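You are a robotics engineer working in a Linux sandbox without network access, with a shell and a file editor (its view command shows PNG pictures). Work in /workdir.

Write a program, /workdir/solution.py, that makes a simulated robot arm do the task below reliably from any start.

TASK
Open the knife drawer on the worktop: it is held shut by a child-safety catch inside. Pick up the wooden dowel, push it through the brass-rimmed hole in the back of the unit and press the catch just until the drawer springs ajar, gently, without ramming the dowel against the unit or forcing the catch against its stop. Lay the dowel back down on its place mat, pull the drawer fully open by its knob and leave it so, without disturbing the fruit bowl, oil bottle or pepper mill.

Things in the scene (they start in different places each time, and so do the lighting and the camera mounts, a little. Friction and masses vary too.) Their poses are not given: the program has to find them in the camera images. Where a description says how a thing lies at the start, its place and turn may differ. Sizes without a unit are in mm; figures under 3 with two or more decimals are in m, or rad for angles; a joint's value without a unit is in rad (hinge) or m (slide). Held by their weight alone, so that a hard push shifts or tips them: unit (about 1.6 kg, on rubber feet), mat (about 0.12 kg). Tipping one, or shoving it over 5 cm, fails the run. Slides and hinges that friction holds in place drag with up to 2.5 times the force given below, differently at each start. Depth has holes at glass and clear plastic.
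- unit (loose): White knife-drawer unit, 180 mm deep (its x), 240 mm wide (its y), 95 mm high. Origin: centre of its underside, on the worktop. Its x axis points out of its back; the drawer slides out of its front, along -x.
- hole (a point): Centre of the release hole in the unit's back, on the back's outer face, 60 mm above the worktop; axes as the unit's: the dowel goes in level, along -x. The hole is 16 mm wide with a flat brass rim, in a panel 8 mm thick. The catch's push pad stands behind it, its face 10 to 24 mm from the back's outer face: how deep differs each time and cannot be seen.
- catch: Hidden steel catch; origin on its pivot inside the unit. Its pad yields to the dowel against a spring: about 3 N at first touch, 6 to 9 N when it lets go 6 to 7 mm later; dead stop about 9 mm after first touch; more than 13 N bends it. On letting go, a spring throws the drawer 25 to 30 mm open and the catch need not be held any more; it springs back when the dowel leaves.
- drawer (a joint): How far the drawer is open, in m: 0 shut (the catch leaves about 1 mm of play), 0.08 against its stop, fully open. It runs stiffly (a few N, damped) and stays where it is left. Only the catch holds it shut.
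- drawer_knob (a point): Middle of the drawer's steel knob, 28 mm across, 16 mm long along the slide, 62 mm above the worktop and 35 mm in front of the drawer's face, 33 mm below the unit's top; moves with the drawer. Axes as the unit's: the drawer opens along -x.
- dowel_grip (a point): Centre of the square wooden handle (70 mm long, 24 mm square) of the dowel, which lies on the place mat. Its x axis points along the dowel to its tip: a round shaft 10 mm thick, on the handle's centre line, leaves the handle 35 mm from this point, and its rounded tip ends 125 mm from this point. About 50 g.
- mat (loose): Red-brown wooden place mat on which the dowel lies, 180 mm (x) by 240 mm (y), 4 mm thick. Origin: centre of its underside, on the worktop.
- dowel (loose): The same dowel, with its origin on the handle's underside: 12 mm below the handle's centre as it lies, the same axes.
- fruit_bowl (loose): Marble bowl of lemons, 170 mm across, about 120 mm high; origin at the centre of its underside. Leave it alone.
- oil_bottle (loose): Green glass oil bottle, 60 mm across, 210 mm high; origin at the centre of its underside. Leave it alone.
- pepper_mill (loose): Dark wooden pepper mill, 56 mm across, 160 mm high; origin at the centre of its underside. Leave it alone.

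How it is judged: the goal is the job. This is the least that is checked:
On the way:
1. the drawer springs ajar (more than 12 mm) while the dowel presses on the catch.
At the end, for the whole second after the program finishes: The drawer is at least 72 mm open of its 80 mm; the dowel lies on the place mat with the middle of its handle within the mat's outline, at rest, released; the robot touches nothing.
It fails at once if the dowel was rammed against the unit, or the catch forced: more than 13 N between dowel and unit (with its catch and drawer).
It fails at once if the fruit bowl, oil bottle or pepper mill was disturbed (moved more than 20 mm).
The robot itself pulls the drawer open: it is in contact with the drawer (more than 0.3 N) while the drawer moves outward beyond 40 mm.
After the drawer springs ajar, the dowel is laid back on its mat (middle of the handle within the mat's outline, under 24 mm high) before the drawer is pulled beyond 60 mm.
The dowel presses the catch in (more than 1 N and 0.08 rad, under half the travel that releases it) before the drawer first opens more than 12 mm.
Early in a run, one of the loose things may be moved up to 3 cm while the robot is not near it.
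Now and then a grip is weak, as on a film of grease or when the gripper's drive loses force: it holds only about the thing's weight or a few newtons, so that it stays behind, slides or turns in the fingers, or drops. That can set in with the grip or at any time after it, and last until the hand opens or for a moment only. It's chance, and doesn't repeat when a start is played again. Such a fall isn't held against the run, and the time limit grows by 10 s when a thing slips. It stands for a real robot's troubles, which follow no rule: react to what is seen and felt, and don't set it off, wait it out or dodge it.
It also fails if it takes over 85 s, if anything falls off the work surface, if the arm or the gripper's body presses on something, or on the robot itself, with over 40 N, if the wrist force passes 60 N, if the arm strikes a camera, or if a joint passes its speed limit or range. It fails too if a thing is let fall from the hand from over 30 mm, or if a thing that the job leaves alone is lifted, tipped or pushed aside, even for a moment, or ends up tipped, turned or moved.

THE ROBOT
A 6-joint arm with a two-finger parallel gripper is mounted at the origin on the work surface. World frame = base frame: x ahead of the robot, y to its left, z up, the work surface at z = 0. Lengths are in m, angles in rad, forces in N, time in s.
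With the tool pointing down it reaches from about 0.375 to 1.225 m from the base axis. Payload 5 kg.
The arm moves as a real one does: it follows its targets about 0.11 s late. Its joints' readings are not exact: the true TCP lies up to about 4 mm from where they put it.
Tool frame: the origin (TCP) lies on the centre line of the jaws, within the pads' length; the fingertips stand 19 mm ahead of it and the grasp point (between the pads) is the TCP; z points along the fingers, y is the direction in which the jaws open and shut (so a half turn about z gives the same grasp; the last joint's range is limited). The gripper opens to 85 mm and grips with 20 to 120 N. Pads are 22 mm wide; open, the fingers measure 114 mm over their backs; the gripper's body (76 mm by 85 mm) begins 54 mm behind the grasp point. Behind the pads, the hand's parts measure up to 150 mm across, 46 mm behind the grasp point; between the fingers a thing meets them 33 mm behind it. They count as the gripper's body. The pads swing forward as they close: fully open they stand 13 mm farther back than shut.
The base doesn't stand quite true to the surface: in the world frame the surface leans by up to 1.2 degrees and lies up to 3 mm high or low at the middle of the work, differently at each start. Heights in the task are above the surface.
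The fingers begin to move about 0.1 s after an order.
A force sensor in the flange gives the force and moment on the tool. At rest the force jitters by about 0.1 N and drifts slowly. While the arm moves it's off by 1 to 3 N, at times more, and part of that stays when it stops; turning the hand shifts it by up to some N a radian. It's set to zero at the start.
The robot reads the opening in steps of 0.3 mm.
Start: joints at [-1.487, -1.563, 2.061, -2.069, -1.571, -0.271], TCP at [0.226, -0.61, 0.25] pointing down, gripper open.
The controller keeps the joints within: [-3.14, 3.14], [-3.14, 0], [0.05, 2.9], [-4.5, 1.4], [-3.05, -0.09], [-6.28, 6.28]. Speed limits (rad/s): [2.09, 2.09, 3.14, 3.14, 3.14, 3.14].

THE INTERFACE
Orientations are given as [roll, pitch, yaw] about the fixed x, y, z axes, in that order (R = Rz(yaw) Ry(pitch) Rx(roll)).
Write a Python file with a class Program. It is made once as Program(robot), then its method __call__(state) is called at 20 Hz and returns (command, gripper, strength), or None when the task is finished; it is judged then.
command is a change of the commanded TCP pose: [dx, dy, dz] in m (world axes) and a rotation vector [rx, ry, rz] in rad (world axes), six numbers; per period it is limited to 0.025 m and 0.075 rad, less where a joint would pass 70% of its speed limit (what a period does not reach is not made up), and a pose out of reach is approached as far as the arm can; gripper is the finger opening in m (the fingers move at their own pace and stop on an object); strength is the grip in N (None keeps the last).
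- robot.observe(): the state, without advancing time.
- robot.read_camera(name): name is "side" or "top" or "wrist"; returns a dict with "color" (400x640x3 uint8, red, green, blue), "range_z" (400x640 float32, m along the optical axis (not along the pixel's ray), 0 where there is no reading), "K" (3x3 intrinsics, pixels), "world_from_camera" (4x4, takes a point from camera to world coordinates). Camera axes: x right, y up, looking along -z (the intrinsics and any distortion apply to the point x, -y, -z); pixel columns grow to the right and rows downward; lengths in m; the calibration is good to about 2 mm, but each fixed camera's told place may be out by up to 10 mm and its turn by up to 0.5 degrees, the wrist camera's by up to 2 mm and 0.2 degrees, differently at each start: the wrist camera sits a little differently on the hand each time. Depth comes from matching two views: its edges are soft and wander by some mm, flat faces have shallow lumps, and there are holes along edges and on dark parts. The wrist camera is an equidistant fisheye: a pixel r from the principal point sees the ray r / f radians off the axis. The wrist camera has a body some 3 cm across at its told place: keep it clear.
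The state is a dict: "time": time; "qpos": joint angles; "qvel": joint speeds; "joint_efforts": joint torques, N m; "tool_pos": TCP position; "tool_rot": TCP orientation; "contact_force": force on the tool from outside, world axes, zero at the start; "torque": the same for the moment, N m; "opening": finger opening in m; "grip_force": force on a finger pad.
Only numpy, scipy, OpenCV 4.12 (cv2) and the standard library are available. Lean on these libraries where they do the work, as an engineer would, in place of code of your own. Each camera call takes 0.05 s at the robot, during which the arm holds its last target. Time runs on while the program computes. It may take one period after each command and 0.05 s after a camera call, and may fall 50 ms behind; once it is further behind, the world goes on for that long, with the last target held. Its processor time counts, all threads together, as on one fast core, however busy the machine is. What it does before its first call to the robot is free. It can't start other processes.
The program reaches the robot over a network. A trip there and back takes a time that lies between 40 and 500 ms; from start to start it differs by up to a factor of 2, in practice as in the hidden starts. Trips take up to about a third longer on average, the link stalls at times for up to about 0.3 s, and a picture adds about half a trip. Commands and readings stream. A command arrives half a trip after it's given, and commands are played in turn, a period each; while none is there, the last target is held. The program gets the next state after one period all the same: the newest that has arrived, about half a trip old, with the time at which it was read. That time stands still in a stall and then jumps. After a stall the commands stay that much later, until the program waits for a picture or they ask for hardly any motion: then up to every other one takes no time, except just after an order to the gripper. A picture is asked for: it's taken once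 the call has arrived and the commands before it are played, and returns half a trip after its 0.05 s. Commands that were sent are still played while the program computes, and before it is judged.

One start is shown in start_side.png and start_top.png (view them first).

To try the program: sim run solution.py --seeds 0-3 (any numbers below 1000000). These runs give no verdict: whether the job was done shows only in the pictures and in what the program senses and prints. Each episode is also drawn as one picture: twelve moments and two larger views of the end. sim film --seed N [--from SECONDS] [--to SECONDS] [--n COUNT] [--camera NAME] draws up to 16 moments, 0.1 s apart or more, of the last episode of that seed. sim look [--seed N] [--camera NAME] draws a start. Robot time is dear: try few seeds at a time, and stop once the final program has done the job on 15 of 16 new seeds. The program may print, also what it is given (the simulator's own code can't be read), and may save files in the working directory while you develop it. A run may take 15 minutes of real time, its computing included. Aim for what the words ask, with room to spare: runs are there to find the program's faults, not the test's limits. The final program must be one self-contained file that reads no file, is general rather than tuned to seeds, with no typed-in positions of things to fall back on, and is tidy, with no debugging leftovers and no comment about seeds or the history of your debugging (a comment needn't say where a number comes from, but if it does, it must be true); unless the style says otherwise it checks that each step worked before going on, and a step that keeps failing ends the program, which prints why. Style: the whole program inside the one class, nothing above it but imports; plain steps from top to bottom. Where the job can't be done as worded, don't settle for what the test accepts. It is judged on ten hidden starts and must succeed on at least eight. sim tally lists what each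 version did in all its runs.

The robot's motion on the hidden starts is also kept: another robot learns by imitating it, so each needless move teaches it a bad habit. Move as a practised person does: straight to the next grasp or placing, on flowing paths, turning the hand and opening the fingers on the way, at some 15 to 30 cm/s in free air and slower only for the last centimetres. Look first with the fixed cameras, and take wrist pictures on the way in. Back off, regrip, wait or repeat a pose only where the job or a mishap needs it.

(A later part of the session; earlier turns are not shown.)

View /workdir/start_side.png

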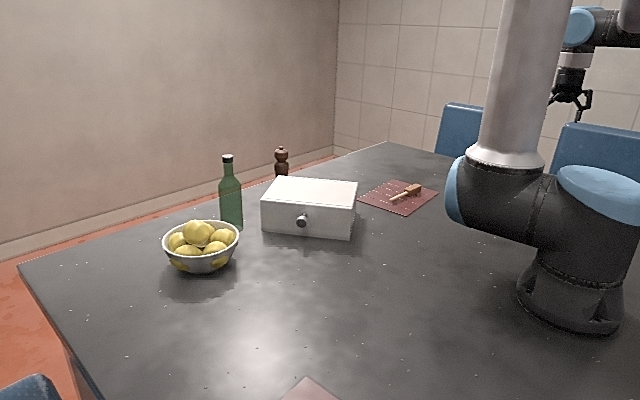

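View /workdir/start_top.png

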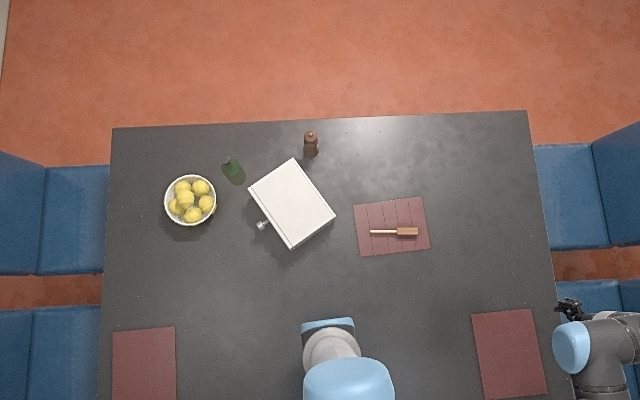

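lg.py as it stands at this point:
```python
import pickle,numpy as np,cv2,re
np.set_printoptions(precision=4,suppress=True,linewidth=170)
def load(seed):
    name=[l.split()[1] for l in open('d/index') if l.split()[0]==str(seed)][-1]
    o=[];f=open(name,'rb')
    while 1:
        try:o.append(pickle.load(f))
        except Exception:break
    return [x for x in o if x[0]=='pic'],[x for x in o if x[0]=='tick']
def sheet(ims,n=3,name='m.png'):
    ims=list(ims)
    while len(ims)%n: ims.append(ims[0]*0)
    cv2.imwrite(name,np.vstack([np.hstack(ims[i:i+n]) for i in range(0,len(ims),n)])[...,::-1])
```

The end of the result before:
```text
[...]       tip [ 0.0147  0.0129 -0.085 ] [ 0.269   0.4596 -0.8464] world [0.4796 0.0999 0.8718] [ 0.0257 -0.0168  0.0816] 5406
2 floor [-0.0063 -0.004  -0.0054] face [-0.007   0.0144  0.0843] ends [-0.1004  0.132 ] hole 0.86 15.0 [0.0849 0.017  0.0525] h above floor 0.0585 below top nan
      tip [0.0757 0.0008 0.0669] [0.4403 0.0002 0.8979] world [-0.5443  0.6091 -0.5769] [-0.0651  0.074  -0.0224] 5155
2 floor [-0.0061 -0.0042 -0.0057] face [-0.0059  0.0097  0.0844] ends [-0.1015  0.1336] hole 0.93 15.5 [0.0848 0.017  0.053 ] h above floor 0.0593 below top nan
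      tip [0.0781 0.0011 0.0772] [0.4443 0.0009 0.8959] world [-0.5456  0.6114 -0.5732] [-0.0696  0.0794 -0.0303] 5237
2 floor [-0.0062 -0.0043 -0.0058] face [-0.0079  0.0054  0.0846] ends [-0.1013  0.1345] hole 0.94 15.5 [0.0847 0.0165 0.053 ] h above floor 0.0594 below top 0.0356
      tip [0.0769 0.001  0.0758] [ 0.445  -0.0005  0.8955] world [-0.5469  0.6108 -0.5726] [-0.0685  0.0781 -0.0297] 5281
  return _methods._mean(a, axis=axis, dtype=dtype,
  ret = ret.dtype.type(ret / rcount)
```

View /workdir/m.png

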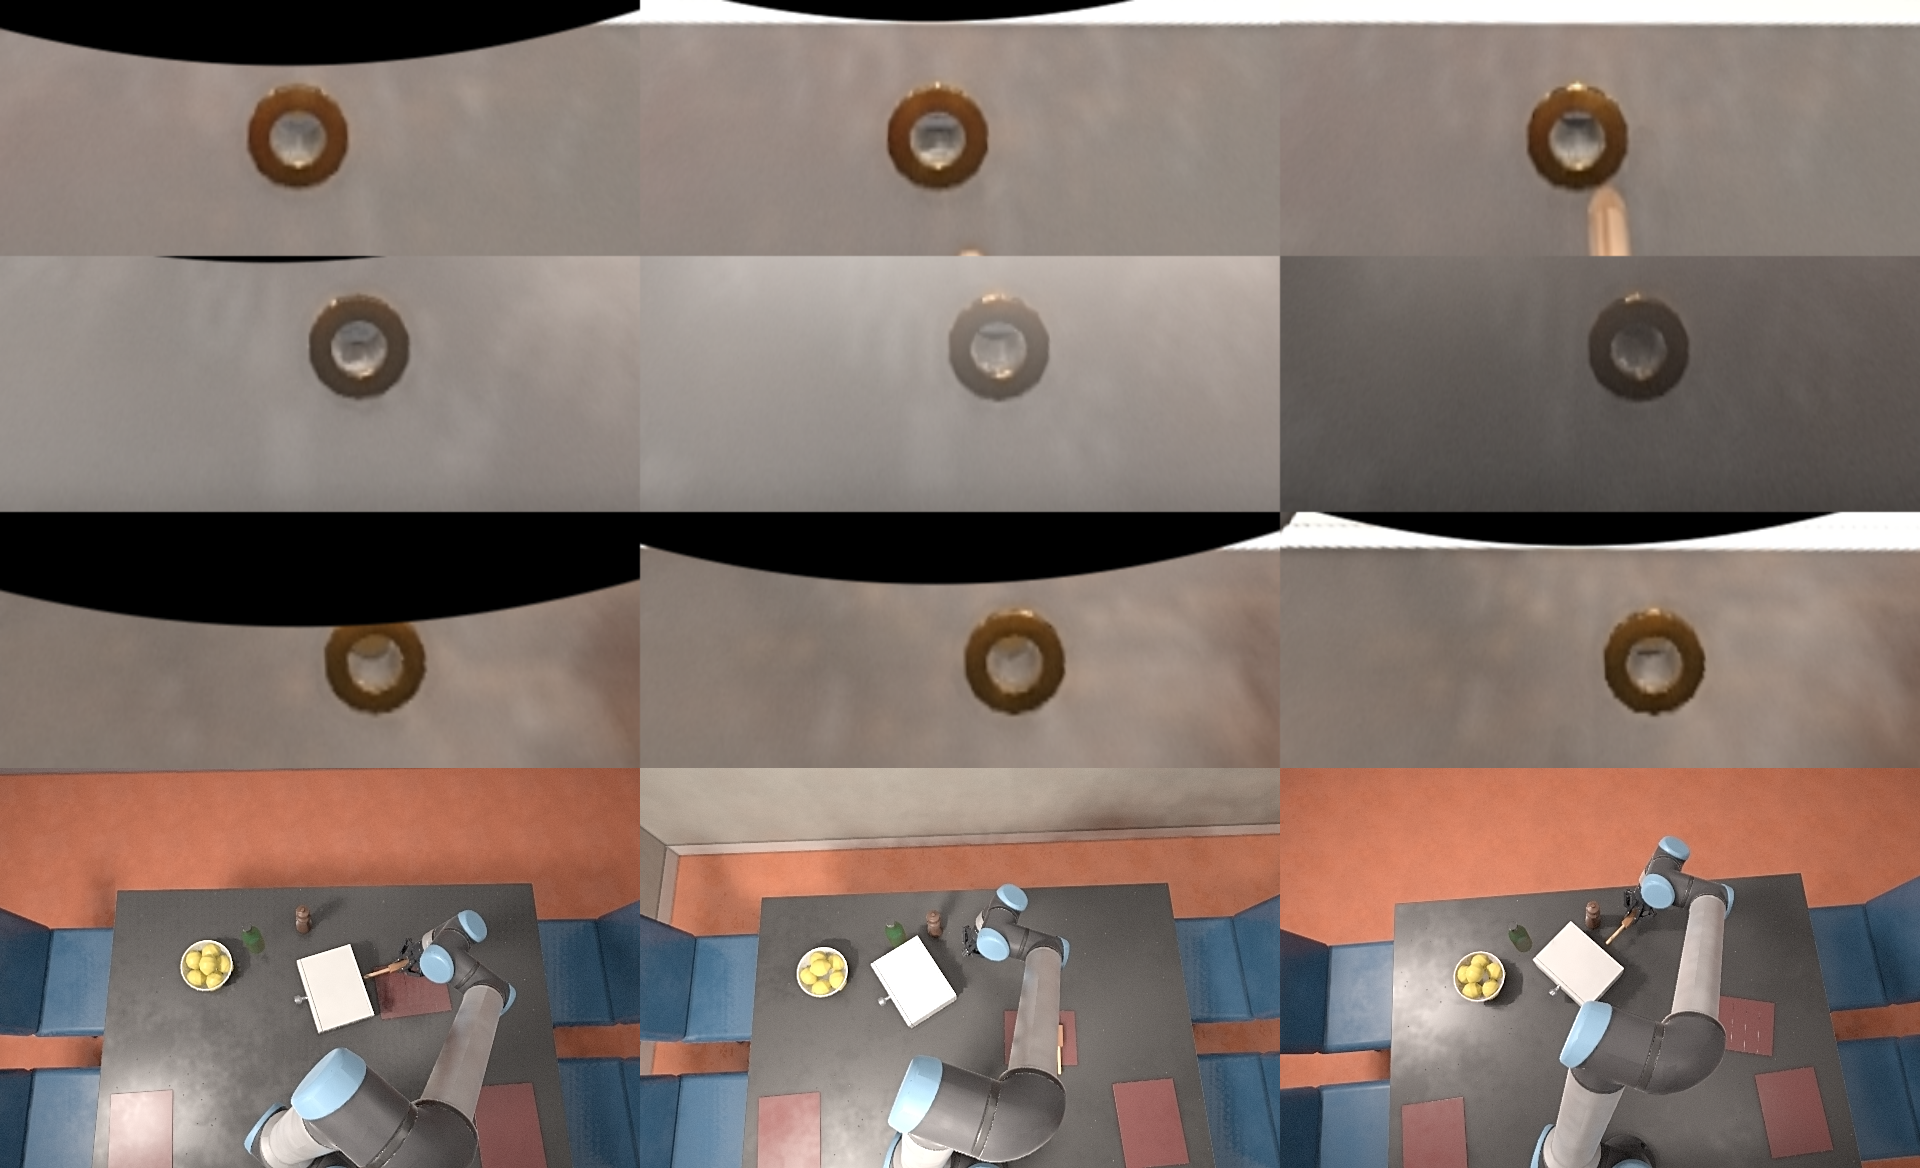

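```bash
cd /workdir; cat > solution.py <<'E'
import itertools

import cv2
import numpy as np
from scipy import optimize
from scipy.spatial.transform import Rotation


class Program:
    """Releases the knife drawer's catch with the dowel, lays the dowel back and opens the drawer.

    Places are in the worktop frame: the world frame, levelled to the worktop. A hand pose is
    [x, y, z, heading, tilt, roll]. The hand frame has its x towards the wrist camera and its z up
    along the hand; tilt swings the fingers forward, roll turns the hand about its level heading.
    """

    PERIOD = 0.05
    FREE_SPEED = 0.26
    TURN_SPEED = 1.25
    UP = np.array([0.0, 0.0, 1.0])

    UNIT_SIZE = np.array([0.18, 0.24, 0.095])
    MAT_SIZE = np.array([0.18, 0.24])
    HOLE_HEIGHT = 0.06
    KNOB_HEIGHT = 0.062
    KNOB_STANDOFF = 0.035
    DRAWER_TRAVEL = 0.08
    DOWEL_REACH = 0.125
    PROP_SHAPES = {"bowl": (0.085, 0.12), "bottle": (0.03, 0.21), "mill": (0.028, 0.16)}  # radius, height

    OPEN = 0.055
    GRIP = 60.0
    VIEW_TILT = 0.52  # with the dowel held at this tilt, the wrist camera sees both its tip and the hole
    HAND_SPHERES = np.array(  # x, y, z in the hand frame, radius
        [(0, side * y, z, r) for side in (1, -1) for y, z, r in
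         ((0.03, -0.004, 0.014), (0.038, 0.022, 0.018), (0.05, 0.055, 0.022))]
        + [(x, y, 0.066, 0.012) for x in (0.026, -0.026) for y in (0.03, 0, -0.03)]
        + [(0, 0, 0.105, 0.045), (0, 0, 0.15, 0.045), (0, 0, 0.2, 0.05), (0, 0, 0.27, 0.07)]
        + [(0.076, 0.01, 0.124, 0.025)])

    def __init__(self, robot):
        self.robot = robot
        self.level, self.origin = np.eye(3), np.zeros(3)
        self.opening = self.OPEN
        self.rays = {}
        self.props = {}
        self.held = None  # the dowel in the hand frame: [x, y, z of the handle's centre, heading, pitch]
        self.drawer = 0.0
        self.shut_length = None
        self.steps = self.job()

    def __call__(self, state):
        self.state = state
        try:
            return next(self.steps, None)
        except RuntimeError as why:
            print("Stopped:", why)
            return None

    # ---------------------------------------------------------------- the job

    def job(self):
        self.survey()
        for _ in range(6):
            yield from self.pick_up_dowel()
            if self.holding() and not self.ajar():
                yield from self.release_catch()
            if self.holding():
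                yield from self.lay_down_dowel()
            yield from self.let_go()
            yield from self.locate_dowel()
            if self.ajar() and self.dowel_on_mat():
                break
        else:
            raise RuntimeError("the dowel won't stay on its mat" if self.ajar() else "the catch won't let go")
        self.note_props(self.look("top"))
        for _ in range(4):
            yield from self.pull_drawer()
            self.measure_drawer()
            if self.drawer > self.DRAWER_TRAVEL - 0.005:
                print("Done: the drawer is open and the dowel is on its mat.")
                return
        raise RuntimeError(f"the drawer opens no more than {self.drawer * 1000:.0f} mm")

    def survey(self):
        """Finds the worktop and everything on it with the top camera."""
        view = self.look("top")
        self.find_unit(view)
        slope_x, slope_y, _ = view["worktop"]
        self.level = Rotation.align_vectors([[-slope_x, -slope_y, 1]], [self.UP])[0].as_matrix()
        self.origin = self.unit - self.level @ self.unit
        self.pose = self.home = self.measured_pose()
        self.note_props(view)
        if len(self.props) < len(self.PROP_SHAPES):
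            self.note_props(self.look("side"))
        self.dowel = self.find_dowel(view)
        if self.dowel is None:
            raise RuntimeError("the dowel is not in sight")
        self.find_mat(view)

    def pick_up_dowel(self):
        grasp = self.plan_dowel_grasp()
        if np.linalg.norm((grasp - self.pose)[:4] * [1, 1, 1, 0.1]) > 0.04:
            yield from self.follow(self.route(self.shifted(grasp, 0.09 * self.UP), arrive=0.04 * self.UP))
            view = self.look("wrist")
            seen = self.find_dowel(view)
            if seen is None:
                return
            self.dowel = seen
            self.refine_mat(view)
            grasp = self.plan_dowel_grasp()
            yield from self.follow([(self.shifted(grasp, 0.03 * self.UP), 0.2), (grasp, 0.08)])
        else:
            yield from self.follow([(grasp, 0.08)])
        self.opening = 0.0
        yield self.send(self.pose)
        self.note_props(self.look("top"))
        yield from self.wait_for(lambda: self.state["grip_force"] > self.GRIP / 2, 1.0)
        if self.state["grip_force"] > self.GRIP / 2:
            self.held = np.r_[(self.dowel[:3] - grasp[:3]) @ self.axes(grasp), 0, self.dowel[4] - grasp[4]]
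        else:
            print("The grip on the dowel is weak: taking it again.")

    def release_catch(self):
        """Brings the tip before the hole, lines it up by the wrist camera and presses."""
        planned = self.held.copy()
        self.hole = self.unit + self.unit_axes() @ [self.UNIT_SIZE[0] / 2, 0, self.HOLE_HEIGHT]
        roll = self.plan_press_roll()
        lookout = self.aim(0.055, roll)
        lookout[2] += 0.04
        lookout[4] = max(lookout[4], self.VIEW_TILT)
        legs = self.draw_out() + self.route(lookout, leave=0.05 * self.UP, after=self.draw_out())
        rim_seen = False
        for _ in range(4):
            if not (yield from self.follow(legs, self.holding)):
                return
            view = self.look("wrist")
            rim_seen |= self.find_hole(view)
            if not self.find_held_dowel(view) or not self.grip_is_sound(planned):
                print("The dowel has shifted in the hand: laying it down to take it again.")
                return
            ready = self.aim(0.022, roll)
            if rim_seen and np.linalg.norm((ready - self.pose)[:3]) < 0.005:
                break
            legs = [(ready, 0.15)]
        else:
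            raise RuntimeError("the hole is not in sight")
        if self.shut_length is None:
            self.shut_length = self.unit_length()
        if (yield from self.follow([(self.aim(0.013, roll), 0.05), (self.aim(0.004, roll), 0.04)], self.holding, 5)):
            yield from self.press(self.aim(0.0, roll))

    def press(self, entry):
        inward = -self.unit_axes()[:, 0]
        target = (self.pose - entry)[:3] @ inward
        depths, forces = [], []
        touch = None
        for _ in range(400):
            depth = (self.measured_pose() - entry)[:3] @ inward
            depths.append(depth)
            forces.append(-self.force() @ inward)
            if touch is None:
                rest = np.median(forces[-14:-2] or forces)
            push = forces[-1] - rest
            if touch is None and depth > 0.004 and push > 1.8:
                touch = depth
            print("PRESS %.2f %.2f %.2f %.2f" % (self.state["time"], target * 1e3, depth * 1e3, push), touch)
            if touch is None:
                target = min(target + 0.01 * self.PERIOD, max(target, depth + 0.004), 0.03)
            else:
                target = min(target + 0.003 * self.PERIOD, touch + 0.0078)
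                if depth > touch + 0.0076 or push > 10:
                    break
            yield self.send(self.shifted(entry, inward * target))
        self.measure_drawer()

    def lay_down_dowel(self):
        hover = self.shifted(self.plan_laying(), 0.05 * self.UP)
        legs = self.draw_out() + self.route(hover, arrive=0.02 * self.UP, after=self.draw_out())
        if not (yield from self.follow(legs, self.holding)):
            return
        view = self.look("wrist")
        self.refine_mat(view)
        self.find_held_dowel(view)
        laid = self.plan_laying()
        yield from self.follow([(self.shifted(laid, 0.015 * self.UP), 0.15), (laid, 0.05)], self.holding)

    def let_go(self):
        yield from self.wait_for(lambda: np.linalg.norm((self.measured_pose() - self.pose)[:3]) < 0.002, 0.5)
        self.opening, self.held = self.OPEN, None
        yield from self.wait_for(lambda: self.state["opening"] > self.OPEN - 0.012, 2.0)

    def locate_dowel(self):
        """Looks for the dowel from where the hand is; failing that, with the arm out of the way."""
        for camera in ("wrist", "top", "side"):
            self.dowel = self.find_dowel(self.look(camera))
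            if self.dowel is not None:
                return
        yield from self.follow(self.route(self.home, leave=0.1 * self.UP))
        self.dowel = self.find_dowel(self.look("top"))
        if self.dowel is None:
            raise RuntimeError("the dowel is lost from sight")

    def pull_drawer(self):
        outward = -self.unit_axes()[:, 0]
        grasp = self.plan_knob_grasp()
        back = self.axes(grasp)[:, 2]
        hover = self.shifted(grasp, 0.08 * back)
        if np.linalg.norm((hover - self.pose)[:3]) > 0.02:
            yield from self.follow(self.route(hover, leave=0.08 * self.axes(self.pose)[:, 2], arrive=0.03 * back))
        grasp[:3] += self.find_knob(self.look("wrist")) - self.knob()
        yield from self.follow([(self.shifted(grasp, 0.03 * back), 0.2), (grasp, 0.08)])
        self.opening = 0.0
        yield from self.wait_for(lambda: self.state["grip_force"] > self.GRIP / 2, 1.2)
        if self.gripping():
            yield from self.pull(grasp, outward, self.DRAWER_TRAVEL - self.drawer)
        yield from self.let_go()
        yield from self.follow([(self.shifted(self.pose, 0.08 * back), 0.2)])

    def pull(self, grasp, outward, remaining):
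        rest = self.force()
        def log():
            print("PULL %.2f %.1f %.2f" % (self.state["time"], (self.measured_pose() - grasp)[:3] @ outward * 1e3, (rest - self.force()) @ outward), remaining)
            return self.gripping()
        yield from self.follow([(self.shifted(grasp, outward * (remaining - 0.008)), 0.06), (self.shifted(grasp, outward * (remaining + 0.002)), 0.01)], log)
        yield from self.wait_for(lambda: not log(), .4)

    # ---------------------------------------------------------------- checks

    def gripping(self):
        return 0.018 < self.state["opening"] < 0.036

    def holding(self):
        return self.held is not None and self.gripping()

    def ajar(self):
        return self.drawer > 0.012

    def grip_is_sound(self, planned):
        slide = np.linalg.norm(self.held[:3] - planned[:3])
        return self.state["grip_force"] > self.GRIP / 2 and slide < 0.012 and abs(self.held[4] - planned[4]) < 0.15

    def dowel_on_mat(self):
        offset = (self.dowel[:3] - self.mat) @ self.turned(self.mat_heading)
        return np.all(abs(offset[:2]) < self.MAT_SIZE / 2 - 0.025) and offset[2] < 0.022 and abs(self.dowel[4]) < 0.1

    def measure_drawer(self):
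        self.drawer = self.unit_length() - self.shut_length
        print("DRAWER", self.drawer)

    # ---------------------------------------------------------------- planning

    def plan_dowel_grasp(self):
        """Takes the handle near the dowel's balance point, tilted as far as the room allows."""
        axes = self.turned(*self.dowel[3:])
        place = self.dowel[:3] + axes @ [0.005, 0, 0.013]
        heading = self.unwound(self.dowel[3])
        tilts = np.linspace(self.VIEW_TILT, min(0.16 + max(self.dowel[4], 0), self.VIEW_TILT), 4)
        return self.best([np.r_[place, heading, tilt, 0] for tilt in tilts], lambda pose: -0.03 * pose[4],
                         [np.zeros(3), 0.05 * self.UP], unit_room=0.03)

    def plan_press_roll(self):
        """The shaft is round, so the hand may roll about it, away from whatever stands near."""
        outward = self.unit_axes()[:, 0]
        poses = [self.aim(0.02, roll) for roll in (0, 0.2, -0.2, 0.4, -0.4, 0.55, -0.55)]
        return self.best(poses, lambda pose: 0.02 * abs(pose[5]),
                         [outward * d for d in (-0.05, -0.02, 0.01, 0.04)], unit_room=-1)[5]

    def aim(self, standoff, roll):
        """The pose that holds the dowel on the hole's axis, its tip `standoff` before the unit."""
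        pose = np.r_[0, 0, 0, self.unwound(self.unit_heading + np.pi - self.held[3]), -self.held[4], roll]
        pose[:3] = self.hole + self.unit_axes()[:, 0] * standoff - self.axes(pose) @ self.held_points(self.DOWEL_REACH)
        return pose

    def draw_out(self):
        """The leg that backs the tip away from the hole, if it is in or near it."""
        tip = self.pose[:3] + self.axes(self.pose) @ self.held_points(self.DOWEL_REACH)
        x, y, z = (tip - self.unit) @ self.unit_axes()
        gap = x - self.UNIT_SIZE[0] / 2
        if -0.09 < gap < 0.015 and abs(y) < 0.025 and 0.035 < z < 0.085:
            shaft = self.axes(self.pose) @ self.turned(*self.held[3:])[:, 0]
            return [(self.shifted(self.pose, shaft * (gap - 0.03)), 0.09)]
        return []

    def plan_laying(self):
        """The pose that leaves the dowel level, mid-mat, turning the hand no more than need be."""
        poses = []
        for turn in (0, 0.4, -0.4, 0.8, -0.8, 1.4, -1.4):
            pose = np.r_[0, 0, 0, self.pose[3] + turn, np.clip(-self.held[4], -0.2, 0.7), 0]
            axes = self.axes(pose)
            tip, butt, middle = self.held_points([self.DOWEL_REACH, -0.035, 0.03]) @ axes.T
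            fingertip = -0.019 * np.cos(pose[4]) - 0.011 * abs(np.sin(pose[4]))
            lowest = min(tip[2] - 0.012, butt[2] - 0.012, fingertip)
            pose[:3] = self.mat + [-middle[0], -middle[1], 0.001 - lowest]
            poses.append(pose)
        return self.best(poses, lambda pose: 0.01 * abs(pose[3] - self.pose[3]), [np.zeros(3)], unit_room=0.025)

    def knob(self):
        return self.unit + self.unit_axes() @ [-self.UNIT_SIZE[0] / 2 - self.drawer - self.KNOB_STANDOFF, 0,
                                               self.KNOB_HEIGHT]

    def plan_knob_grasp(self):
        """Takes the knob from above, or leaning as far as it takes to clear what stands by the drawer's path."""
        outward = -self.unit_axes()[:, 0]
        heading = self.unwound(self.unit_heading + np.pi)
        poses = [np.r_[self.knob(), heading, tilt, roll] for tilt, roll in
                 itertools.product((0, 0.15, -0.15), (0, 0.2, -0.2, 0.4, -0.4, 0.6, -0.6, 0.8, -0.8))]
        poses = [self.shifted(pose, 0.004 * self.axes(pose)[:, 2] + 0.002 * outward) for pose in poses]
        travel = self.DRAWER_TRAVEL - self.drawer
        return self.best(poses, lambda pose: 0.02 * np.hypot(*pose[4:]),
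                         [outward * travel * share for share in (0, 0.5, 1)], unit_room=0.008)

    def best(self, poses, dislike, offsets, unit_room):
        """Of `poses`, the least disliked that has room and is within reach when moved by each of `offsets`."""
        def cost(pose):
            swept = np.array([self.shifted(pose, offset) for offset in offsets])
            to_unit, to_props = self.clearances(swept)
            return (dislike(pose) + 3 * max(0, unit_room - to_unit.min()) + max(0, 0.05 - to_props.min())
                    + 2 * max(0, 0.22 - self.wrist_reach(swept).min()))
        return min(poses, key=cost)

    def route(self, goal, leave=(0, 0, 0), arrive=(0, 0, 0), after=()):
        """The legs of the lowest arch to `goal` that keeps clear of everything."""
        start = after[-1][0] if after else self.pose
        t = np.linspace(0, 1, 31)[:, None]
        arches = []
        for lift in np.arange(0, 0.36, 0.025)[:, None] * self.UP:
            arch = ((1 - t) ** 3 * start + 3 * (1 - t) ** 2 * t * self.shifted(start, leave + lift)
                    + 3 * (1 - t) * t ** 2 * self.shifted(goal, arrive + lift) + t ** 3 * goal)
            shortfall = max(min(room, gaps[0], gaps[-1]) - gaps.min()
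                            for gaps, room in zip(self.clearances(arch), (0.045, 0.06)))
            arches.append((shortfall, arch))
            if shortfall < 0.008:
                break
        return [(pose, self.FREE_SPEED) for pose in min(arches, key=lambda item: item[0])[1][1:]]

    def clearances(self, poses):
        """For each pose, the gap from the hand and what it holds to the unit, and to the nearest prop."""
        spheres = self.HAND_SPHERES
        if self.held is not None:
            spheres = np.r_[spheres, np.c_[self.held_points([-0.025, 0.025, 0.06, 0.09, 0.12]),
                                           [0.017, 0.017, 0.006, 0.006, 0.006]]]
        centres = poses[:, None, :3] + spheres[:, :3] @ self.axes(poses).transpose(0, 2, 1)
        local = (centres - self.unit) @ self.unit_axes() + [self.drawer / 2, 0, -self.UNIT_SIZE[2] / 2]
        to_unit = self.box_distance(local, (self.UNIT_SIZE + [self.drawer, 0, 0]) / 2)
        to_props = np.ones_like(to_unit)
        for name, place in self.props.items():
            radius, height = self.PROP_SHAPES[name]
            section = np.dstack([np.linalg.norm(centres[..., :2] - place, axis=-1), centres[..., 2]])
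            to_props = np.minimum(to_props, self.box_distance(section, [radius, height]))
        return (to_unit - spheres[:, 3]).min(axis=1), (to_props - spheres[:, 3]).min(axis=1)

    def wrist_reach(self, poses):
        """How far out from the shoulder the first wrist joint stands; too near, and the arm folds onto itself."""
        back = self.axes(poses)[:, :, 2]
        wrist = poses[:, :3] + 0.27 * back
        bearing = np.arctan2(wrist[:, 1], wrist[:, 0]) - np.arcsin(np.minimum(0.174 / np.hypot(*wrist.T[:2]), 1))
        ahead = np.c_[np.cos(bearing), np.sin(bearing), 0 * bearing]
        lean = np.arctan2((back * ahead).sum(axis=1), back[:, 2])
        return (wrist * ahead).sum(axis=1) - 0.12 * np.cos(lean)

    # ---------------------------------------------------------------- motion

    def follow(self, legs, proceed=lambda: True, blend=7):
        """Runs through (pose, speed) legs, corners and ends smoothed. False if `proceed` called a halt."""
        poses = np.array([self.pose] + [pose for pose, _ in legs])
        strides = np.diff(poses, axis=0)
        spans = np.maximum(np.linalg.norm(strides[:, :3], axis=1) / [speed for _, speed in legs],
                           np.linalg.norm(strides[:, 3:], axis=1) / self.TURN_SPEED)
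        times = np.r_[0, np.cumsum(spans)]
        ticks = np.arange(2 - blend, np.ceil(times[-1] / self.PERIOD) + blend) * self.PERIOD
        window = np.hanning(blend + 2)[1:-1]
        track = [np.convolve(np.interp(ticks, times, column), window / window.sum(), "valid") for column in poses.T]
        for pose in np.transpose(track):
            if not proceed():
                return False
            yield self.send(pose)
        return True

    def wait_for(self, condition, patience):
        for _ in range(round(patience / self.PERIOD)):
            if condition():
                return
            yield self.send(self.pose)

    def send(self, pose):
        turn = Rotation.from_matrix(self.axes(pose) @ self.axes(self.pose).T).as_rotvec()
        command = np.r_[self.level @ (pose - self.pose)[:3], self.level @ turn]
        self.pose = pose.copy()
        return command, self.opening, self.GRIP

    def measured_pose(self):
        tool = self.level.T @ Rotation.from_euler("xyz", self.state["tool_rot"]).as_matrix()
        heading, roll, pitch = Rotation.from_matrix(tool * [1, -1, -1]).as_euler("ZXY")
        return np.r_[(self.state["tool_pos"] - self.origin) @ self.level, heading, -pitch, roll]

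    def force(self):
        return self.state["contact_force"] @ self.level

    # ---------------------------------------------------------------- sight

    def look(self, camera):
        """A picture with a point for each pixel. A fixed camera's heights are above the worktop as it sees it."""
        view = self.robot.read_camera(camera)
        if camera not in self.rays:
            K = view["K"]
            rows, columns = np.indices(view["range_z"].shape)
            x, y = (columns - K[0, 2]) / K[0, 0], (K[1, 2] - rows) / K[1, 1]
            angle = np.hypot(x, y) + 1e-9
            stretch = np.tan(angle) / angle if camera == "wrist" else 1
            self.rays[camera] = np.dstack([x * stretch, y * stretch, -np.ones_like(x)]).astype("f4")
        mount = view["world_from_camera"]
        view["axes"], view["eye"] = self.level.T @ mount[:3, :3], (mount[:3, 3] - self.origin) @ self.level
        depth = np.where(view["range_z"] > 0, view["range_z"], np.nan)
        points = view["points"] = self.moved(self.rays[camera] * depth[..., None], view["axes"], view["eye"])
        if camera != "wrist":
            some = points[::5, ::5]
            view["worktop"] = self.fit_plane(some[abs(some[..., 2]) < 0.04], (0.03, 0.01, 0.005, 0.004))
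            points[..., 2] -= points[..., :2] @ view["worktop"][:2].astype("f4") + view["worktop"][2]
        view["rgb"] = [channel.astype("f4") for channel in cv2.split(view["color"])]
        return view

    def find_unit(self, view):
        """The unit is the oblong at its height; the knob tells its front from its back."""
        points = view["points"]
        for top in self.blobs(view, abs(points[..., 2] - self.UNIT_SIZE[2]) < 0.01, 1000):
            centre, heading, size = self.fit_oblong(top)
            if np.all(abs(size - self.UNIT_SIZE[:2]) < 0.025):
                near = (points[abs(points[..., 2] - self.KNOB_HEIGHT) < 0.02] - centre) @ self.turned(heading)
                knob = near[(abs(abs(near[:, 0]) - 0.125) < 0.015) & (abs(near[:, 1]) < 0.02)]
                if len(knob):
                    self.unit, self.unit_heading = centre, heading + np.pi * (np.median(knob[:, 0]) > 0)
                    return
        raise RuntimeError("the drawer unit is not in sight")

    def note_props(self, view):
        """Notes where the bowl, bottle and mill stand, from their tops; any that are hidden stay as noted."""
        red, green, blue = view["rgb"]
        height = view["points"][..., 2]
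        by_glass = cv2.dilate((green > 1.2 * np.maximum(red, blue) + 3).astype("u1"), np.ones((25, 25))) > 0
        tops = {"bowl": (abs(height - 0.08) < 0.05) & (green > 1.3 * blue) & (green > 0.82 * red),
                "bottle": (abs(height - 0.205) < 0.015) & by_glass,
                "mill": (abs(height - 0.145) < 0.02) & (red > 1.2 * blue)}
        for name, mask in tops.items():
            blobs = self.blobs(view, mask, 15)
            if blobs:
                place = blobs[0][:, :2].mean(axis=0)
                if name not in self.props or np.linalg.norm(place - self.props[name]) < 0.05:
                    self.props[name] = place

    def mat_pieces(self, view):
        red, green, blue = view["rgb"]
        mask = (abs(view["points"][..., 2]) < 0.016) & (green < 0.87 * red) & (green < 1.12 * blue)
        return self.blobs(view, mask, 300)

    def find_mat(self, view):
        """Of the red mats, the dowel's own is the one it lies on."""
        oblongs = [self.fit_oblong(piece) for piece in self.mat_pieces(view)]
        oblongs = [oblong for oblong in oblongs if np.linalg.norm(oblong[0] - self.dowel[:3]) < 0.16]
        if not oblongs:
            raise RuntimeError("the place mat is not in sight")
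        self.mat, self.mat_heading, _ = oblongs[0]

    def refine_mat(self, view):
        """Shifts the mat's outline just enough to hold all that the wrist camera sees of it, and notes its height."""
        axes = self.turned(self.mat_heading)
        pieces = [(piece[::7] - self.mat) @ axes for piece in self.mat_pieces(view)]
        pieces = [piece for piece in pieces if np.all(abs(np.median(piece[:, :2], axis=0)) < self.MAT_SIZE / 2 + 0.02)]
        if pieces:
            seen = np.vstack(pieces)
            low, high = np.percentile(seen[:, :2], [0.1, 99.9], axis=0)
            shift = np.maximum(high - self.MAT_SIZE / 2, 0) + np.minimum(low + self.MAT_SIZE / 2, 0)
            rise = self.fit_plane(seen, (0.005, 0.002)) @ np.r_[shift, 1]
            self.mat = self.mat + axes @ np.r_[shift, rise]

    def wood(self, view):
        red, green, blue = view["rgb"]
        return (green > 1.1 * blue) & (red > 1.15 * blue) & (red >= green)

    def find_dowel(self, view):
        """The dowel where it lies, as [x, y, z of the handle's centre, heading, pitch], or None."""
        height = view["points"][..., 2]
        wood = self.wood(view) & (height > 0.006) & (height < 0.13)
        for blob in self.blobs(view, wood, 60):
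            points = blob[::len(blob) // 300 + 1]
            centre, heading, (width, length) = self.fit_oblong(points, trim=True)
            if not (0.1 < length < 0.18 and width < 0.045):
                continue
            fits = []
            for way in (heading + np.pi / 2, heading - np.pi / 2):
                ahead = self.turned(way)[:, 0]
                guess = np.r_[centre - ahead * (length / 2 - 0.035) + self.UP * (np.median(points[:, 2]) - 0.01), way, 0]
                fits.append(self.fit_dowel(points, guess, 0.002))
            dowel, misfit = min(fits, key=lambda fit: fit[1])
            print("DOWEL", dowel.round(4), [f[1] for f in fits], len(blob), width, length)
            if misfit < 0.0025:
                dowel[4] *= abs(dowel[4]) > 0.12
                return dowel
        return None

    def find_held_dowel(self, view):
        """Measures how the dowel sits in the hand. False if it can't be made out."""
        points = (view["points"][self.wood(view) & (view["points"][..., 2] > 0.025)] - self.pose[:3]) @ self.axes(self.pose)
        clear_of_unit = (points @ self.axes(self.pose).T + self.pose[:3] - self.unit) @ self.unit_axes()
        clear_of_unit = self.box_distance(clear_of_unit, self.UNIT_SIZE * [0.5, 0.5, 1]) > 0.005
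        points = points[clear_of_unit & (abs(points[:, 1]) < 0.016) & (np.linalg.norm(points, axis=1) < 0.16)]
        if len(points) < 600:
            return False
        held, misfit = self.fit_dowel(points[::len(points) // 800 + 1], self.held, 0.0007)
        print("HELD", held.round(4), self.held.round(4), misfit, len(points))
        if misfit < 0.0012:
            self.held = held
        return misfit < 0.0012

    def fit_dowel(self, points, guess, scatter):
        """Fits the handle and shaft to surface points; returns the dowel and its mean misfit."""
        def distances(dowel):
            local = (points - dowel[:3]) @ self.turned(*dowel[3:])
            to_handle = self.box_distance(local, [0.035, 0.012, 0.012])
            local[:, 0] -= np.clip(local[:, 0], 0.03, self.DOWEL_REACH - 0.005)
            return np.minimum(to_handle, np.linalg.norm(local, axis=1) - 0.005)
        fit = optimize.least_squares(distances, guess, loss="soft_l1", f_scale=scatter, x_scale=[1, 1, 1, 10, 10],
                                     ftol=1e-3, max_nfev=20)
        return fit.x, np.minimum(abs(fit.fun), 0.006).mean()

    def find_hole(self, view):
        """Fits the unit's back, then finds the brass rim on it. False if the rim is not made out."""
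        axes = self.unit_axes()
        local = (view["points"][::2, ::2].reshape(-1, 3) - self.hole) @ axes
        local = local[(abs(local[:, 0]) < 0.06) & (abs(local[:, 1]) < 0.07) & (abs(local[:, 2] + 0.01) < 0.025)]
        if len(local) < 300:
            return False
        across, up, out = self.fit_plane(local[:, [1, 2, 0]], (0.01, 0.004, 0.002, 0.0015))
        self.unit_heading -= np.arctan(across)

        step = 0.0005
        y, z = np.meshgrid(np.arange(-0.08, 0.08, step), np.arange(-0.035, 0.035, step))
        panel = np.dstack([across * y + up * z + out + 0.0005, y, z]) @ axes.T + self.hole  # the rim stands a little proud
        sight = (panel - view["eye"]) @ view["axes"]
        aside = np.hypot(sight[..., 0], sight[..., 1])
        scale = view["K"][0, 0] * np.arctan2(aside, -sight[..., 2]) / aside
        pixels = np.dstack([view["K"][0, 2] + scale * sight[..., 0], view["K"][1, 2] - scale * sight[..., 1]]).astype("f4")
        red, _, blue = view["rgb"]
        brass = cv2.remap(np.log(red + 5) - 1.3 * np.log(blue + 5), pixels, None, cv2.INTER_LINEAR, borderValue=np.nan)
        depth = cv2.remap(view["range_z"], pixels, None, cv2.INTER_NEAREST)
        hidden = np.isnan(brass) | ((depth > 0) & (depth < -sight[..., 2] - 0.008))
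        brass[hidden] = np.median(brass[~hidden])

        radius = np.hypot(*np.mgrid[-39:40, -39:40]) * step
        ring = ((radius > 0.0083) & (radius < 0.0158)).astype("f4")
        _, score, _, (column, row) = cv2.minMaxLoc(cv2.matchTemplate(brass, ring, cv2.TM_CCOEFF_NORMED))
        covered = hidden[row:row + 79, column:column + 79][ring > 0].mean()
        found = score > 0.6 and covered < 0.2
        print("HOLE", panel[row + 39, column + 39].round(4), score, covered, across, up, out)
        self.hole = panel[row + 39, column + 39] if found else self.hole + axes[:, 0] * out
        self.unit = self.hole - self.unit_axes() @ [self.UNIT_SIZE[0] / 2, 0, self.HOLE_HEIGHT]
        return found

    def unit_length(self):
        """From the drawer's face to the back edge of the unit's top, as the side camera sees them."""
        x, y, z = ((self.look("side")["points"].reshape(-1, 3) - self.unit * [1, 1, 0]) @ self.unit_axes()).T
        face = x[(abs(abs(y) - 0.065) < 0.03) & (abs(z - 0.055) < 0.02) & (abs(x + 0.13) < 0.08)]
        top = x[(abs(y) < 0.09) & (abs(z - self.UNIT_SIZE[2]) < 0.008) & (abs(x - 0.07) < 0.06)]
        if min(len(face), len(top)) < 50:
            raise RuntimeError("the side camera can't see the drawer")
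        print("LENGTH", np.percentile(top, 95), np.median(face), len(face), len(top))
        return np.percentile(top, 95) - np.median(face)

    def find_knob(self, view):
        """The knob's middle: along the slide from the drawer's face, across it from the knob's own surface."""
        local = (view["points"].reshape(-1, 3) - self.knob()) @ self.unit_axes()
        x, y, z = local.T
        face = x[(abs(x - self.KNOB_STANDOFF) < 0.02) & (abs(y) < 0.1) & (abs(z) < 0.025)]
        if len(face) < 200:
            raise RuntimeError("the drawer's face is not where it should be")
        along = np.median(face) - self.KNOB_STANDOFF
        barrel = local[(abs(x - along) < 0.006) & (np.hypot(y, z) < 0.03), 1:]
        if len(barrel) < 50:
            raise RuntimeError("the knob is not in sight")
        fit = optimize.least_squares(lambda axis: np.linalg.norm(barrel - axis, axis=1) - 0.014, [0, 0],
                                     loss="soft_l1", f_scale=0.001)
        print("KNOB", along, fit.x, len(face), len(barrel))
        self.drawer -= along
        return self.knob() + self.unit_axes() @ np.r_[0, fit.x]

    # ---------------------------------------------------------------- geometry

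    def blobs(self, view, mask, least):
        """The points of each connected patch of at least `least` pixels, largest first."""
        joined = cv2.morphologyEx(mask.astype("u1"), cv2.MORPH_CLOSE, np.ones((3, 3)))
        _, labels, stats, _ = cv2.connectedComponentsWithStats(joined)
        areas = stats[:, cv2.CC_STAT_AREA]
        points, labels = view["points"][mask], labels[mask]
        return [points[labels == i] for i in np.argsort(-areas) if i and areas[i] >= least]

    def fit_oblong(self, points, trim=False):
        """Centre on the worktop, heading of the short side and [short, long] size of the outline."""
        (x, y), size, degrees = cv2.minAreaRect(points[:, :2].astype("f4"))
        return np.array([x, y, 0]), np.radians(degrees + 90 * (size[0] > size[1])), np.sort(size)

    def fit_plane(self, points, bands):
        """Fits z = a x + b y + c to the points within ever narrower bands of it."""
        terms = np.c_[points[:, :2], np.ones(len(points))]
        plane = np.array([0, 0, np.median(points[:, 2])])
        for band in bands:
            near = abs(terms @ plane - points[:, 2]) < band
            plane = np.linalg.lstsq(terms[near], points[near, 2], rcond=None)[0]
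        return plane

    def box_distance(self, points, half_size):
        beyond = abs(points) - half_size
        return np.linalg.norm(np.maximum(beyond, 0), axis=-1) + np.minimum(beyond.max(axis=-1), 0)

    def held_points(self, along):
        """Points of the held dowel's axis in the hand frame, `along` from the handle's centre."""
        return self.held[:3] + np.multiply.outer(along, self.turned(*self.held[3:])[:, 0])

    def unwound(self, heading):
        """The same heading, by the shortest turn that the last joint allows."""
        choices = heading + 2 * np.pi * np.arange(-3, 4)
        return min(choices[abs(choices) < 5.0], key=lambda choice: abs(choice - self.pose[3]))

    def moved(self, points, axes, offset):
        return cv2.transform(points, np.c_[axes, offset])

    def shifted(self, pose, offset):
        return pose + np.r_[offset, 0, 0, 0]

    def turned(self, heading, pitch=0.0):
        return Rotation.from_euler("ZY", [heading, -pitch]).as_matrix()

    def unit_axes(self):
        return self.turned(self.unit_heading)

    def axes(self, pose):
        return Rotation.from_euler("ZXY", pose[..., [3, 5, 4]] * [1, 1, -1]).as_matrix()
E
cat > off.py <<'E'
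from lg import *
import glob,time
from solution import Program
class Rb:
    def read_camera(s,n): return dict(s.d[n])
for f in sorted(glob.glob('d/p_*')):
    r=Rb();r.d=pickle.load(open(f,'rb'));g=Program(r);g.state=r.d['st'];t=time.process_time();g.survey()
    print(g.unit,round(g.unit_heading,3),g.props,g.mat,round(g.mat_heading,2),g.plan_dowel_grasp(),'t',time.process_time()-t)
for s in range(3):
    p,_=load(s);r=Rb();r.d={'top':p[0][2]};g=Program(r);g.state=p[0][3];g.survey();print('seed',s)
    def at(x):
        r.d[x[1]]=x[2];g.state=x[3];q=x[4]['pose'];w=x[4]['level']@q[:3]+x[4]['origin'];g.pose=np.r_[(w-g.origin)@g.level,q[3:]];return g.look(x[1])
    t=time.process_time();v=at(p[1]);g.dowel=g.find_dowel(v);print(g.mat);g.refine_mat(v);print(g.mat,time.process_time()-t)
    v=at(p[2]);g.find_dowel(v)
    g.held=np.r_[(g.dowel[:3]-g.pose[:3])@g.axes(g.pose),0,-g.pose[4]];h0=g.held
    g.hole = g.unit + g.unit_axes() @ [.09, 0,.06]
    for x in p[3:6]:
        t=time.process_time();v=at(x);g.find_hole(v);g.held=h0;g.find_held_dowel(v);print('  tip',g.held_points(.125),time.process_time()-t)
    r.d['side']=p[6][2];t=time.process_time();print(g.unit_length(),time.process_time()-t)
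E
OMP_NUM_THREADS=1 python3 off.py
```

```text
DOWEL [ 0.3427 -0.3677  0.0131 -0.2279 -0.0269] [np.float64(0.0038378840756018427), np.float64(0.002507806210416991)] 383 0.03885134682059288 0.17045317590236664
Traceback (most recent call last):
  File "/workdir/off.py", line 7, in <module>
    r=Rb();r.d=pickle.load(open(f,'rb'));g=Program(r);g.state=r.d['st'];t=time.process_time();g.survey()
                                                                                              ~~~~~~~~^^
  File "/workdir/solution.py", line 98, in survey
    raise RuntimeError("the dowel is not in sight")
RuntimeError: the dowel is not in sight
```

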